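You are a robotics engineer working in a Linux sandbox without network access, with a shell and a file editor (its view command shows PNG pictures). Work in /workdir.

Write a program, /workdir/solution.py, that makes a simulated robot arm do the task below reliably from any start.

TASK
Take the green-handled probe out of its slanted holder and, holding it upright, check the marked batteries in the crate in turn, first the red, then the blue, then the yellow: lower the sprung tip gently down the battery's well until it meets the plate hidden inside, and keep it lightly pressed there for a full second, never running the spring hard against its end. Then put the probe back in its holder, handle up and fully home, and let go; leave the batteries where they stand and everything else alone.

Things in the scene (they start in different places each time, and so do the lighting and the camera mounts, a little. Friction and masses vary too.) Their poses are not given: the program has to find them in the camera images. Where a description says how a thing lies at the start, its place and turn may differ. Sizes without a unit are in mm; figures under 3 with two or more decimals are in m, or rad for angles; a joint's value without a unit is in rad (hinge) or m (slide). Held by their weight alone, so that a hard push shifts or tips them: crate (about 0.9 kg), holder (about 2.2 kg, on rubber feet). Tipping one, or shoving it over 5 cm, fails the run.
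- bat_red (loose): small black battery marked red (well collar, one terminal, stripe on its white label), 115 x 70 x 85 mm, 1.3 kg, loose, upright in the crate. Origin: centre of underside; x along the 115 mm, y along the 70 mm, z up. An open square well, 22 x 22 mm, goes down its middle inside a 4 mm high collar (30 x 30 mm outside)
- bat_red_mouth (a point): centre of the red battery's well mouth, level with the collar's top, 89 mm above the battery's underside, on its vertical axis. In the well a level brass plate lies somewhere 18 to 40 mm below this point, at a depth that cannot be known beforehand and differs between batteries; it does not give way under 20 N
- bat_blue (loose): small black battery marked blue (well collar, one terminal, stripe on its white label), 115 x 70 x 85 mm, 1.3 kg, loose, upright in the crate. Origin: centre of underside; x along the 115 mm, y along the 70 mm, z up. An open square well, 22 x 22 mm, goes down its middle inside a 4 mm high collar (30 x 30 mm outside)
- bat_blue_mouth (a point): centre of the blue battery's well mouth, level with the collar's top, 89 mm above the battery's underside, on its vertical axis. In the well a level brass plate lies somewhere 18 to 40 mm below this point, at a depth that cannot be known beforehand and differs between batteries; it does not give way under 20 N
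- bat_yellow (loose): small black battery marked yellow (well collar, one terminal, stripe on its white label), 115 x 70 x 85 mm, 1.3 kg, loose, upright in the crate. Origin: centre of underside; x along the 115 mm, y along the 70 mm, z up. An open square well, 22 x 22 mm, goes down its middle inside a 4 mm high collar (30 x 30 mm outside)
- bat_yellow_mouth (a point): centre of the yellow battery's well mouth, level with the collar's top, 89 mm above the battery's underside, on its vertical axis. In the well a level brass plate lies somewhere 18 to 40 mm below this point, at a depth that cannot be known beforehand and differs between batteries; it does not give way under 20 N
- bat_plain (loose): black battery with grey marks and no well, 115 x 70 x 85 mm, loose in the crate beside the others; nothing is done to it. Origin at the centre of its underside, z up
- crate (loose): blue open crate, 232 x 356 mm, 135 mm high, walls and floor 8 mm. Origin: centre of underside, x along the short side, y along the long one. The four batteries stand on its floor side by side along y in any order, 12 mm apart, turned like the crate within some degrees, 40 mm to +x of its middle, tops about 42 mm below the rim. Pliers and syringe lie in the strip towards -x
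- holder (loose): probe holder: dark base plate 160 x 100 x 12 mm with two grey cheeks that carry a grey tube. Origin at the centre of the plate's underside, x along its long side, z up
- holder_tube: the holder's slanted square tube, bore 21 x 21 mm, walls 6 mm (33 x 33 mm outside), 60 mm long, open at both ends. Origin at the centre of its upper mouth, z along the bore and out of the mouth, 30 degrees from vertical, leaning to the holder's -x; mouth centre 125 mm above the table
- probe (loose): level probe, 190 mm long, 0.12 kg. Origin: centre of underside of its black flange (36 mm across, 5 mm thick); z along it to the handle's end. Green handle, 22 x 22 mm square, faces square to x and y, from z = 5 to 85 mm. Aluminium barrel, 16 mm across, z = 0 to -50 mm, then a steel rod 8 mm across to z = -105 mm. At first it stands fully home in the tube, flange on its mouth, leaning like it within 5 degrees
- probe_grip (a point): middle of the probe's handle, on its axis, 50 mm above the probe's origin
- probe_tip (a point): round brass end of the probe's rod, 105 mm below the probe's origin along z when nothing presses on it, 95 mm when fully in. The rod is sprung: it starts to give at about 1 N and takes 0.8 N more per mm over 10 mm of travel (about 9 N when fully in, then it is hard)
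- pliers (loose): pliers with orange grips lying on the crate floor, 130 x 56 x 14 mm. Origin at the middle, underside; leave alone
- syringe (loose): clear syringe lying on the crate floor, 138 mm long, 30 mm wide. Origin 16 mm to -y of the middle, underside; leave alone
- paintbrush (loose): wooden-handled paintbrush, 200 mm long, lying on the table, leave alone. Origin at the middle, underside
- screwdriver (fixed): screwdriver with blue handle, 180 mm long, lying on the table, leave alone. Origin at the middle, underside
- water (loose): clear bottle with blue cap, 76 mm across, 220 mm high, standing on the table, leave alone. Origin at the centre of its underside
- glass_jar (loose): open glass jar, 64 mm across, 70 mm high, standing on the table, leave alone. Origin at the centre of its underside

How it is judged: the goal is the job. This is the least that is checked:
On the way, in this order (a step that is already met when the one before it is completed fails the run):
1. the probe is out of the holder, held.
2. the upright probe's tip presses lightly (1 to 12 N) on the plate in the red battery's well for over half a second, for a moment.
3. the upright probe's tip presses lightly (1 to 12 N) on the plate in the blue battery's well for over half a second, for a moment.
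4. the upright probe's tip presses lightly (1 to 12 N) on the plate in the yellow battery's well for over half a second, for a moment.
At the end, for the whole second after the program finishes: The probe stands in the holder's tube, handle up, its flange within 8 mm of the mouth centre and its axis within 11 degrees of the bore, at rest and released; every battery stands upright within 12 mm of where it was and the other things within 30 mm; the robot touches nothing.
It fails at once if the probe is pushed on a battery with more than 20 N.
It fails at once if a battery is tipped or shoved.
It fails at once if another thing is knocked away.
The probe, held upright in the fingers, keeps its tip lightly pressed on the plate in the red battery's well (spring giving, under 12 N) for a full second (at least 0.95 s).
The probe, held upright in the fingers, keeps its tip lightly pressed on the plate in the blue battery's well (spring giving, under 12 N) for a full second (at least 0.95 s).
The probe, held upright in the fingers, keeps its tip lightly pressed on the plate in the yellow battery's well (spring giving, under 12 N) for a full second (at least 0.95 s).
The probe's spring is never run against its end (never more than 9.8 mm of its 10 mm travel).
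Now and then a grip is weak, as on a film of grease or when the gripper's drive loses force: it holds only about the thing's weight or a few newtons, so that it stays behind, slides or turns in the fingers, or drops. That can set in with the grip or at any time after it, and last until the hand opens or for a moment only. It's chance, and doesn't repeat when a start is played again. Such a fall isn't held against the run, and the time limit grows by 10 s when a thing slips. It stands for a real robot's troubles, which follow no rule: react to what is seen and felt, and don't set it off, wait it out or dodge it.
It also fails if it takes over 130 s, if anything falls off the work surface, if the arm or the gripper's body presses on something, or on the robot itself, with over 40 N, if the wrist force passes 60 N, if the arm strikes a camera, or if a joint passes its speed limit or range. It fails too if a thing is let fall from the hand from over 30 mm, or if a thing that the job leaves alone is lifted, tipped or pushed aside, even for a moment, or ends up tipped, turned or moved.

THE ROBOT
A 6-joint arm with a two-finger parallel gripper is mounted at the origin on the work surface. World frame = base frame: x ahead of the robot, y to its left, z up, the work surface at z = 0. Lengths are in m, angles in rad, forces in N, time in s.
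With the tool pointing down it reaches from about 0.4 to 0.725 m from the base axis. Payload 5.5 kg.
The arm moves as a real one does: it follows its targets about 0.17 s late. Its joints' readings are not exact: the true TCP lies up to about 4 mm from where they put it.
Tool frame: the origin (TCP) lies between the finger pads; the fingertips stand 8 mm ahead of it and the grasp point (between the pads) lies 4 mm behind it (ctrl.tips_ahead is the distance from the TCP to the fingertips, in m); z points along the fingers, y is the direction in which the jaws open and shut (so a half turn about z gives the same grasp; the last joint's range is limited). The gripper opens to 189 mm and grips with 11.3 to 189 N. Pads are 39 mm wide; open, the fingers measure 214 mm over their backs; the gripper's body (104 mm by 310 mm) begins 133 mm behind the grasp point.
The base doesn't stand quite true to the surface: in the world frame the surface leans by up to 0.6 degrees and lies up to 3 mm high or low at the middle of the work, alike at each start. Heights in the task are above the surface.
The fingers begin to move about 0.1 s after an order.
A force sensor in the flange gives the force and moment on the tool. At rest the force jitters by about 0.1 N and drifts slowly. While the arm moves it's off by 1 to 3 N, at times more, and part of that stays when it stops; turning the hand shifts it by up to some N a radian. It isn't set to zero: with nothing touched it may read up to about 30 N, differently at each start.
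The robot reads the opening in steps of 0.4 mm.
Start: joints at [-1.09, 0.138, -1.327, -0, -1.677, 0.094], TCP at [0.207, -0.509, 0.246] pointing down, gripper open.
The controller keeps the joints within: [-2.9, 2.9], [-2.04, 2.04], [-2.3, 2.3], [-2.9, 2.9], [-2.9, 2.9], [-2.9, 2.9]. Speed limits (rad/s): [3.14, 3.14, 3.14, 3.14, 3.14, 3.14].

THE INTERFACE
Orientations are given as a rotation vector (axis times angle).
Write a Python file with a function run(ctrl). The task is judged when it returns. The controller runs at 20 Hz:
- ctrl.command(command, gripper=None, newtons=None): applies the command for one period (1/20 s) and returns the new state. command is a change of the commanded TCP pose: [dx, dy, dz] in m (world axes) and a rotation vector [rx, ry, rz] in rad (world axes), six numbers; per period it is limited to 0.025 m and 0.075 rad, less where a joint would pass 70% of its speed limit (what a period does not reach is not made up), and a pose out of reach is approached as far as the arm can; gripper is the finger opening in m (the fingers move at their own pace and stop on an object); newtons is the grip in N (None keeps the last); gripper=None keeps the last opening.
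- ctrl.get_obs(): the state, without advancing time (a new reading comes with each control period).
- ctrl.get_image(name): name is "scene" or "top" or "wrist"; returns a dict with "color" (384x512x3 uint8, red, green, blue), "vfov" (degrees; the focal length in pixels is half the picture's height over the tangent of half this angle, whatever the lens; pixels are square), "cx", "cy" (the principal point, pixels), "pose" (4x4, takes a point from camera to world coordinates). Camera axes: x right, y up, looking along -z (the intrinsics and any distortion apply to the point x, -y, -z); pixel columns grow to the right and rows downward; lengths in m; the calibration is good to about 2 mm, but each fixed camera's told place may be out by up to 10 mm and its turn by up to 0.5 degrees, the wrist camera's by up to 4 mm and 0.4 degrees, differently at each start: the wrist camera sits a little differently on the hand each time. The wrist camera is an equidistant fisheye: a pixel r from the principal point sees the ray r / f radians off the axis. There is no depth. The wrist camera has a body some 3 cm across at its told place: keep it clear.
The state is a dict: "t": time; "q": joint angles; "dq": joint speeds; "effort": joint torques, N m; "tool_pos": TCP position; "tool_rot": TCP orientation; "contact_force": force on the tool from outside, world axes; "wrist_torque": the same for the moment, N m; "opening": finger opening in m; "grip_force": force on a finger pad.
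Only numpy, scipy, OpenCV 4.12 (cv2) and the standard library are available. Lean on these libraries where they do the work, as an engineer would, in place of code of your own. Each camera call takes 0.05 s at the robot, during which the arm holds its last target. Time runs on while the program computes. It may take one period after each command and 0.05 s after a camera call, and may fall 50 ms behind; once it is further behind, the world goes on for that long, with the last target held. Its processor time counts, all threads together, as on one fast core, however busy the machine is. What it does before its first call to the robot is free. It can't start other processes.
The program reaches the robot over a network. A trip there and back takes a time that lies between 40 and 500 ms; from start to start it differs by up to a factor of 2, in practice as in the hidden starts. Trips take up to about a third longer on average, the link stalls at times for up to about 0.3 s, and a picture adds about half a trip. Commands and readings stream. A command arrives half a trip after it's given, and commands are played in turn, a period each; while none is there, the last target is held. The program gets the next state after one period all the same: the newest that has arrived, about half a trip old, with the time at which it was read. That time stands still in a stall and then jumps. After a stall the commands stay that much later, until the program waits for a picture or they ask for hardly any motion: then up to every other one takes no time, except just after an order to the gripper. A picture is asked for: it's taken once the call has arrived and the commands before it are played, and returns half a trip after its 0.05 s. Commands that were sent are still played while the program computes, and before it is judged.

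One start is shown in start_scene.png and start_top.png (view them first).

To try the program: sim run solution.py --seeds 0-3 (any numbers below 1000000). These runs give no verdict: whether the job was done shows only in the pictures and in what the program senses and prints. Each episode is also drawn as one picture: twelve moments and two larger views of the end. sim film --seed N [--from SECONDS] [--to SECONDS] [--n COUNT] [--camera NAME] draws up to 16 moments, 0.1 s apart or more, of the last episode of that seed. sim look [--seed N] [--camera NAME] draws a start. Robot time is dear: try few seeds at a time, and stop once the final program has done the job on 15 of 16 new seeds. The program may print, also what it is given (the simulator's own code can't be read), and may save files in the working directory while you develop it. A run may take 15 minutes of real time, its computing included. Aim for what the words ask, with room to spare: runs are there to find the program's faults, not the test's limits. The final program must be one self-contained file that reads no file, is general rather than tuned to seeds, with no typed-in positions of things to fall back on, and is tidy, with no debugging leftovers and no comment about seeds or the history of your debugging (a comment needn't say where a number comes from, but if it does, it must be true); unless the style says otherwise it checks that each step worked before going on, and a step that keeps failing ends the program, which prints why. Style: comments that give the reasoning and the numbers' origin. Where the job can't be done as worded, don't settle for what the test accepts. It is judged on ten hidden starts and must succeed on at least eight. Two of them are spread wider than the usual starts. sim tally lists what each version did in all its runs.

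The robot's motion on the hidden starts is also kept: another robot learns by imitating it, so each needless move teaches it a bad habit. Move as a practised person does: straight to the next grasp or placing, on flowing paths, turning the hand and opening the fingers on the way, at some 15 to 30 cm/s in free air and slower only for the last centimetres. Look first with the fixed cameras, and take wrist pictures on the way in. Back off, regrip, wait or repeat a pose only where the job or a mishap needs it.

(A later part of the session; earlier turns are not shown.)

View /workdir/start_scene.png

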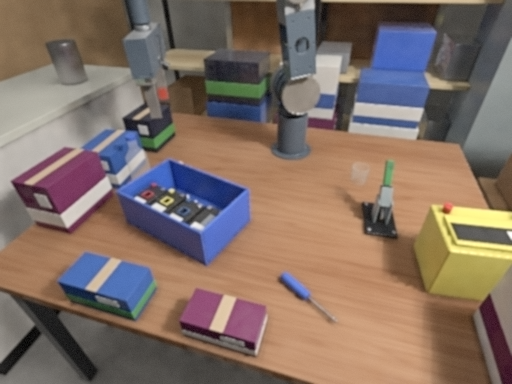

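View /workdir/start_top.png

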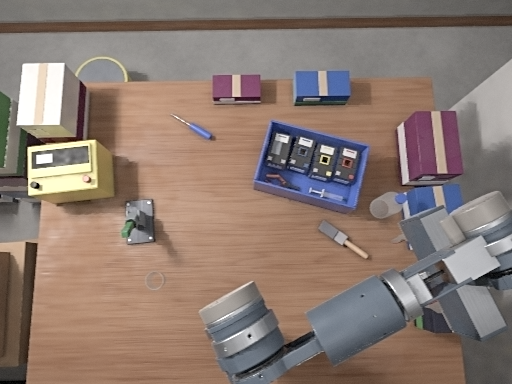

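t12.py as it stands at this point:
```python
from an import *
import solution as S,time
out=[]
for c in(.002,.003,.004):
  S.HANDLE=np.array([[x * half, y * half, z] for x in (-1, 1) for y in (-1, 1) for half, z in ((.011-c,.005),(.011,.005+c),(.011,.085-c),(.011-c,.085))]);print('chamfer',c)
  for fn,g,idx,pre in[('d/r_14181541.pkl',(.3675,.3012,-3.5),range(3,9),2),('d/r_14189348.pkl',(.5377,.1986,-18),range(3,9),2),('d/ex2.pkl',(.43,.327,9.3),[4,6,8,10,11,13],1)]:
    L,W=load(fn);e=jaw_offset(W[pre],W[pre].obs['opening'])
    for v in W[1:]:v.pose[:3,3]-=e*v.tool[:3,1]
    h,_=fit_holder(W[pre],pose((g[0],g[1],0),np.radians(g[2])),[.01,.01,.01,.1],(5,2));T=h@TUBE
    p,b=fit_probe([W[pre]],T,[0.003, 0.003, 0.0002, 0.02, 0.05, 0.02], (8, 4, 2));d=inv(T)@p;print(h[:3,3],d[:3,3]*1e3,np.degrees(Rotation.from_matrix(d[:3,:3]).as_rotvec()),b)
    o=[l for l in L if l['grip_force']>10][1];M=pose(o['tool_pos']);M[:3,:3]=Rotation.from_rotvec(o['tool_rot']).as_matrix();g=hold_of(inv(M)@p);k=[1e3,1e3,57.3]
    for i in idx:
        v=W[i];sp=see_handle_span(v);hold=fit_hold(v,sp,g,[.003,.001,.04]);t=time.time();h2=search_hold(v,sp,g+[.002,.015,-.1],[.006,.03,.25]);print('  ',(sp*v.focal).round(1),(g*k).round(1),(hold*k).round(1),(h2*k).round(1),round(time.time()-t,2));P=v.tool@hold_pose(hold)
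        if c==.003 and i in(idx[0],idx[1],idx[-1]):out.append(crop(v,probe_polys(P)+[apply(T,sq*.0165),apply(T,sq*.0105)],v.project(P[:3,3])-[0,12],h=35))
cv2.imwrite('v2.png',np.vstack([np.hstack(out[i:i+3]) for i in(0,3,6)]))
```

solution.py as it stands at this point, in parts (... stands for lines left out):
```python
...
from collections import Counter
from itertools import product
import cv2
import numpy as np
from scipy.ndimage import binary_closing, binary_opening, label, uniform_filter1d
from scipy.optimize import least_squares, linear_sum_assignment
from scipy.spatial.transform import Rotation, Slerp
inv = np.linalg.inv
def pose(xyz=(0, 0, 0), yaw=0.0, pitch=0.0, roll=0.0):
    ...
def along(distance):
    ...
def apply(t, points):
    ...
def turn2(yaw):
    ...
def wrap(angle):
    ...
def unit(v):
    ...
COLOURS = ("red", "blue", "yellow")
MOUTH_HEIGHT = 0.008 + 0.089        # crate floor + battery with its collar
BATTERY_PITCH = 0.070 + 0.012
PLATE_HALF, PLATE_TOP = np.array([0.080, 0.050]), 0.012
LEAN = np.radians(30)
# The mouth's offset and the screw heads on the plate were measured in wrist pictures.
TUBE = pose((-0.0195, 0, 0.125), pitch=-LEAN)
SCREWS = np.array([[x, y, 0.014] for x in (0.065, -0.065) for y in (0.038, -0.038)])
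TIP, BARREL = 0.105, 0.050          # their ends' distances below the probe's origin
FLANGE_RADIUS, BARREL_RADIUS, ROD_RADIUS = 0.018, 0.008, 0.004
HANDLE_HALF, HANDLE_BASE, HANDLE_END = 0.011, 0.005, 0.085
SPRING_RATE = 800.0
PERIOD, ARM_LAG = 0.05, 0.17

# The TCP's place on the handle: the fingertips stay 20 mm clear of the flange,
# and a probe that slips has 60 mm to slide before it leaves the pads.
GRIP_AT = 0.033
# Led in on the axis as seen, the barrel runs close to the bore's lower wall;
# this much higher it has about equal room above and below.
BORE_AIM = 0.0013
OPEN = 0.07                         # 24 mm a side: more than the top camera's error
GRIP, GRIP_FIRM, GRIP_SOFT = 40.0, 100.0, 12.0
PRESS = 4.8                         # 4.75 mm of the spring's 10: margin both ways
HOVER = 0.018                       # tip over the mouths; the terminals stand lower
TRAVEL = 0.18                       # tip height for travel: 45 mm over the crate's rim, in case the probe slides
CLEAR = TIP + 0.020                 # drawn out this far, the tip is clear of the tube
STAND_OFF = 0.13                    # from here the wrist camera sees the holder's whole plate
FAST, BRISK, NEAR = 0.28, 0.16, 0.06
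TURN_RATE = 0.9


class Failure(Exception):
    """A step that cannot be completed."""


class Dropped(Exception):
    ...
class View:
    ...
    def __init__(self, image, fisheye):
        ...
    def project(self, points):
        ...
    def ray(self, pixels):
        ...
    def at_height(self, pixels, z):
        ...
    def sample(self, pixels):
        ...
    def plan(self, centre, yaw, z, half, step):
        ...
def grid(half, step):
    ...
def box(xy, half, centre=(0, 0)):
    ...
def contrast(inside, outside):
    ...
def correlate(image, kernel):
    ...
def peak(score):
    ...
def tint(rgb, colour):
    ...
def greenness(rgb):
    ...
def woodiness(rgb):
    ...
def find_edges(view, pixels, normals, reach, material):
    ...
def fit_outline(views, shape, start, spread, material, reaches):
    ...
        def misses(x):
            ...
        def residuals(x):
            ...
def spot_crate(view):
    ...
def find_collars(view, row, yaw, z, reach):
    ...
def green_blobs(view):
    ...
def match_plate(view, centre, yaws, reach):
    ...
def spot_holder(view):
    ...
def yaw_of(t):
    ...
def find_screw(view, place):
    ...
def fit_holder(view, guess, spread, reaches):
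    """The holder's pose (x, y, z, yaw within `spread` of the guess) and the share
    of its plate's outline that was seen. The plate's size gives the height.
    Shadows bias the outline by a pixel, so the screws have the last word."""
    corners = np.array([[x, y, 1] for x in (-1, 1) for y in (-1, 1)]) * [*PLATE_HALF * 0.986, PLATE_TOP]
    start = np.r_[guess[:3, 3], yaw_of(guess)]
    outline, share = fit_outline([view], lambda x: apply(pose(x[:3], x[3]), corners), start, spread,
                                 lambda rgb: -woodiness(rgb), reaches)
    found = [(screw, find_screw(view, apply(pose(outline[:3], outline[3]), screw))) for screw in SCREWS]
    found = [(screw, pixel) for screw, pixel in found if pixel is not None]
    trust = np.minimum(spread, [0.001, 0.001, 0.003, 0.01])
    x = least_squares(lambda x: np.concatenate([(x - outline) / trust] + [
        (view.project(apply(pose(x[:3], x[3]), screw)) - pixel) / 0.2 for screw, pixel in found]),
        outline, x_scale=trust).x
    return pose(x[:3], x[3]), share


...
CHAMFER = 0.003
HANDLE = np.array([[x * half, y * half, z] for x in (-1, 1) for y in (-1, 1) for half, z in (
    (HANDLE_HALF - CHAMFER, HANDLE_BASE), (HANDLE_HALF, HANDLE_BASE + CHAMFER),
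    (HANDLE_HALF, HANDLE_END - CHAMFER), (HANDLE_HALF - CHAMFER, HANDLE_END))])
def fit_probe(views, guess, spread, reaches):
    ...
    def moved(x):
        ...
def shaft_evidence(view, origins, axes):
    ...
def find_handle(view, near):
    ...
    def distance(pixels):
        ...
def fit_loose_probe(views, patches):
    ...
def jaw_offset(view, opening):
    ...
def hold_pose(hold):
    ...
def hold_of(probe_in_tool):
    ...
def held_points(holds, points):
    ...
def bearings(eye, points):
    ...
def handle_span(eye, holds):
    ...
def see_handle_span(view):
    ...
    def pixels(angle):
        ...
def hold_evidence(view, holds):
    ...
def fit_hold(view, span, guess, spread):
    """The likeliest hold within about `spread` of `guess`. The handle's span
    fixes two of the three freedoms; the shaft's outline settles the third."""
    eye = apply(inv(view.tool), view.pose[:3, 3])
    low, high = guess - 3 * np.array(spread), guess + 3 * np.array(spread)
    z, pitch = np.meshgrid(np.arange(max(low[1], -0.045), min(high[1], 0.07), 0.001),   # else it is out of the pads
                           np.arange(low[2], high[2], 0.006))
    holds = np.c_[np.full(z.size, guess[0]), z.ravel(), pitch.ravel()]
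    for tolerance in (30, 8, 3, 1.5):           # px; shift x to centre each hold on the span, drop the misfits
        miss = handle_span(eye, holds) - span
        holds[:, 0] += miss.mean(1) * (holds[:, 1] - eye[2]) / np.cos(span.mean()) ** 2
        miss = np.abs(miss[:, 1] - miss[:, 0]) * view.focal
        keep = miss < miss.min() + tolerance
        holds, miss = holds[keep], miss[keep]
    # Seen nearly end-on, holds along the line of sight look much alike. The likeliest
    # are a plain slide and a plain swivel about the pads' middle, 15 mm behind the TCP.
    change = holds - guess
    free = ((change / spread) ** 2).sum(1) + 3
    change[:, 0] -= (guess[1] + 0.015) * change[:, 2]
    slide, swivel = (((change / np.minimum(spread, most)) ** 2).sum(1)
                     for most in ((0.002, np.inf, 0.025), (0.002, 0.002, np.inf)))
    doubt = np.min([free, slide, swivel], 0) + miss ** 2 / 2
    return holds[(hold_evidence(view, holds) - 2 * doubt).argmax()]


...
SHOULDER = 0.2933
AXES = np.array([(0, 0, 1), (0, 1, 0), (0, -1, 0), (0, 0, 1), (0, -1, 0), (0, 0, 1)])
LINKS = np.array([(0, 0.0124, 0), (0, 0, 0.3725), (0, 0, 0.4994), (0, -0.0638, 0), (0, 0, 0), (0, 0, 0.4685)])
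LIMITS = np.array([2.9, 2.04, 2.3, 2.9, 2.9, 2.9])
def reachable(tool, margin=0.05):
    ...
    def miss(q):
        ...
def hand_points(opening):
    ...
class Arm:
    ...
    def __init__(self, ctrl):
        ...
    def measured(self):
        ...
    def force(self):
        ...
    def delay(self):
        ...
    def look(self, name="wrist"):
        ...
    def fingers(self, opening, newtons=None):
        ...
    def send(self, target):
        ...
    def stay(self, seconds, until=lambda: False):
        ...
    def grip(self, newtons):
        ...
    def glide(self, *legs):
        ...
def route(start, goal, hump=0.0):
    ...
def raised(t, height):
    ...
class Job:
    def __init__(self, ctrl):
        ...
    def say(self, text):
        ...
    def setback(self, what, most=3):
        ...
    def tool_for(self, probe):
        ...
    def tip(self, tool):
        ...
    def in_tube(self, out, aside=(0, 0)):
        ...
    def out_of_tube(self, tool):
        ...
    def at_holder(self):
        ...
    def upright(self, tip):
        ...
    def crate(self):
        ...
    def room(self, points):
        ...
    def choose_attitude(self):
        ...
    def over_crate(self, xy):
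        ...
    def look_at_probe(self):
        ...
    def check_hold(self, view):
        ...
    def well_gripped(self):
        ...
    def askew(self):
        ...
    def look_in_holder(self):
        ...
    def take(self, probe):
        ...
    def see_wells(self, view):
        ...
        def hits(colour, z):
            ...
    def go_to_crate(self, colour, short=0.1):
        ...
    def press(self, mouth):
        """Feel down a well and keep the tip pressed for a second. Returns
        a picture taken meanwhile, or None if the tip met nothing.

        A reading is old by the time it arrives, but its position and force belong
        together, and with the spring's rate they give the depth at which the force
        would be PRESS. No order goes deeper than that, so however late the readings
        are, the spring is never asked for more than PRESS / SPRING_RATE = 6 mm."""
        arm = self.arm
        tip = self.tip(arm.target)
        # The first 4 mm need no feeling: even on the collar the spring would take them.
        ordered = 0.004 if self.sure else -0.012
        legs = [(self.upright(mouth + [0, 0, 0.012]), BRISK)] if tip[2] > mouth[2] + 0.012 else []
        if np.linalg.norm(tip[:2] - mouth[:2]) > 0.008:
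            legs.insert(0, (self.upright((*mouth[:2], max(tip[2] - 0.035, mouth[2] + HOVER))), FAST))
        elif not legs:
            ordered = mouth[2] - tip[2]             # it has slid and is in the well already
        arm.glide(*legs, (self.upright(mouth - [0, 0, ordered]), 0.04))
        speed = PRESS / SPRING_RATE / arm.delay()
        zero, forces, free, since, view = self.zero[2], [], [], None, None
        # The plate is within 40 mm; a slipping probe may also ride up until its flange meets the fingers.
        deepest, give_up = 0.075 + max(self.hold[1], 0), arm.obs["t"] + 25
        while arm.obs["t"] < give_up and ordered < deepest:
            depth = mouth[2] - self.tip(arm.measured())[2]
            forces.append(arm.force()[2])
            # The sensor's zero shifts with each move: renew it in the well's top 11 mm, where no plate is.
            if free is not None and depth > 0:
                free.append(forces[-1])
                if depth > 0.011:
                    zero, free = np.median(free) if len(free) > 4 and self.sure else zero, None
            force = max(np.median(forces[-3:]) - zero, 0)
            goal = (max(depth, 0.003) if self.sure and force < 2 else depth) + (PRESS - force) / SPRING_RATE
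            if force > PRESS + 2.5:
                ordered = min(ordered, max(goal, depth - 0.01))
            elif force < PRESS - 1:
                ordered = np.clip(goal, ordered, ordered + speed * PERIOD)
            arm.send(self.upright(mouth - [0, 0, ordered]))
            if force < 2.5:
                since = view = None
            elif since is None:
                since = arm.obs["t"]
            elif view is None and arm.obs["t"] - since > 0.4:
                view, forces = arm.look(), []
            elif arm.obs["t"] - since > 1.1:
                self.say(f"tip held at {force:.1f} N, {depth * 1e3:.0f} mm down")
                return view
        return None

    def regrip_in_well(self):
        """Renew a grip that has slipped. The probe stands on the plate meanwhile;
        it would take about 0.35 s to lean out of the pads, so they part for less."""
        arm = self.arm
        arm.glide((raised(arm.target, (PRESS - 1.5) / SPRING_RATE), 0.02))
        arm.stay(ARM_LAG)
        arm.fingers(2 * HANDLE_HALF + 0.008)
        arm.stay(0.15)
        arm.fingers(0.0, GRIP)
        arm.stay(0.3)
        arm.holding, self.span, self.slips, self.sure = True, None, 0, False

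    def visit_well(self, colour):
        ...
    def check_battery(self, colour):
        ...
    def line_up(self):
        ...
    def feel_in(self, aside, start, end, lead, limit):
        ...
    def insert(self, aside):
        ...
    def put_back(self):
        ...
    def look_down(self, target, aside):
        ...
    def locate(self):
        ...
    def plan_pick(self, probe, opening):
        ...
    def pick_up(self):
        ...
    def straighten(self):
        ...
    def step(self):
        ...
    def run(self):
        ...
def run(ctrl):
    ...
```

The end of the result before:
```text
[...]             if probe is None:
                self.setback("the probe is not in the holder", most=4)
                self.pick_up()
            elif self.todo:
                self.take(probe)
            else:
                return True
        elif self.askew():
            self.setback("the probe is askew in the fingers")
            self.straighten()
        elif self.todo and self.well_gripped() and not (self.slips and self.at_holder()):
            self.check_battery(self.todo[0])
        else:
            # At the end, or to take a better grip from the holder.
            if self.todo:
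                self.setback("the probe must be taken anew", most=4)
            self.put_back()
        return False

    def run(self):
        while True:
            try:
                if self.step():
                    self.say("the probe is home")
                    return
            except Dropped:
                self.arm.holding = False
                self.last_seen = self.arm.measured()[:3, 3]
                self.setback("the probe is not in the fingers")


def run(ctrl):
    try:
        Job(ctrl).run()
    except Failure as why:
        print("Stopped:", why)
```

```bash
cd /workdir && python3 - <<'E'
s=open('solution.py').read()
def rep(a,b):
    global s
    assert s.count(a)==1,a
    s=s.replace(a,b)
rep("SPRING_RATE = 800.0\n","SPRING_RATE = 800.0                 # 0.8 N per mm\n")
rep("GRIP, GRIP_FIRM, GRIP_SOFT = 40.0, 100.0, 12.0\n",
"# The usual grip is far more than the spring can push with; the firm one follows\n# a slip; the soft one, about the gripper's least, lets the probe yield.\nGRIP, GRIP_FIRM, GRIP_SOFT = 40.0, 100.0, 12.0\n")
rep("FAST, BRISK, NEAR = 0.28, 0.16, 0.06\nTURN_RATE = 0.9\n",
"FAST, BRISK, NEAR = 0.28, 0.16, 0.06    # m/s: free air, approach, last centimetres\nTURN_RATE = 0.9                     # rad/s, well under the controller's 1.5\n")
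rep("""    corners = np.array([[x, y, 1] for x in (-1, 1) for y in (-1, 1)]) * [*PLATE_HALF * 0.986, PLATE_TOP]
""","""    # In wrist pictures the plate's outline measures 1.4 % less than its given size.
    corners = np.array([[x, y, 1] for x in (-1, 1) for y in (-1, 1)]) * [*PLATE_HALF * 0.986, PLATE_TOP]
""")
rep("""    low, high = guess - 3 * np.array(spread), guess + 3 * np.array(spread)
    z, pitch = np.meshgrid(np.arange(max(low[1], -0.045), min(high[1], 0.07), 0.001),   # else it is out of the pads
                           np.arange(low[2], high[2], 0.006))
""","""    low, high = guess - 3 * np.array(spread), guess + 3 * np.array(spread)
    near, far = np.clip([low[1], high[1]], -0.045, 0.07)        # beyond these it is out of the pads
    z, pitch = np.meshgrid(np.arange(near, far + 1e-6, 0.001), np.arange(low[2], high[2], 0.006))
""")
rep("it would take about 0.35 s to lean out of the pads, so they part for less.","by calculation it could lean out of the pads in 0.35 s, so they part for less.")
rep("the spring is never asked for more than PRESS / SPRING_RATE = 6 mm.","the spring is not asked for more than about PRESS / SPRING_RATE = 6 mm.")
open('solution.py','w').write(s)
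E
python3 -c "import solution"; sim run solution.py --seeds 200-203
```

```text
seed 200: ran (69.74 s, 0.53 s of it while the program computed)
  peaks (forces smoothed over 0.04 s; joint_speed as a share of its limit): {'wrist_N': 25.27, 'joint_speed': 0.46}
  printed:
     21.1 s  tip held at 5.2 N, 44 mm down
     21.1 s  red battery checked
     30.6 s  tip held at 4.5 N, 42 mm down
     30.6 s  blue battery checked
     39.1 s  tip held at 4.4 N, 31 mm down
     39.1 s  yellow battery checked
     45.9 s  the probe caught on the tube's mouth
     53.9 s  the probe caught on the tube's mouth
     68.2 s  the probe is home
seed 201: ran (46.36 s, 0.36 s of it while the program computed)
  peaks (forces smoothed over 0.04 s; joint_speed as a share of its limit): {'wrist_N': 12.35, 'joint_speed': 0.4}
  printed:
     19.5 s  tip held at 5.1 N, 44 mm down
     19.5 s  red battery checked
     26.4 s  tip held at 5.1 N, 21 mm down
     26.4 s  blue battery checked
     34.5 s  tip held at 5.3 N, 40 mm down
     34.5 s  yellow battery checked
     44.9 s  the probe is home
seed 202: stopped at 39.67 s: the force at the wrist passed 60 N (39.67 s, 0.22 s of it while the program computed)
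  peaks (forces smoothed over 0.04 s; joint_speed as a share of its limit): {'wrist_N': 62.75, 'joint_speed': 0.41}
  printed:
     19.6 s  tip held at 4.8 N, 34 mm down
     19.6 s  red battery checked
     26.6 s  tip held at 5.5 N, 24 mm down
     26.6 s  blue battery checked
     34.0 s  tip held at 5.7 N, 24 mm down
     34.0 s  yellow battery checked
     39.5 s  the probe caught on the tube's mouth
seed 203: ran (47.72 s, 0.62 s of it while the program computed)
  peaks (forces smoothed over 0.04 s; joint_speed as a share of its limit): {'wrist_N': 10.78, 'joint_speed': 0.52}
  printed:
      8.7 s  the probe is not in the fingers
     23.2 s  tip held at 4.7 N, 42 mm down
     23.2 s  red battery checked
     30.4 s  tip held at 5.3 N, 28 mm down
     30.4 s  blue battery checked
     36.7 s  tip held at 4.6 N, 29 mm down
     36.7 s  yellow battery checked
     46.3 s  the probe is home
seed 200 drawn, picture: /workdir/pics/film_30_200.png
seed 201 drawn, picture: /workdir/pics/film_30_201.png
seed 202 drawn, picture: /workdir/pics/film_30_202.png
seed 203 drawn, picture: /workdir/pics/film_30_203.png
4 run
```

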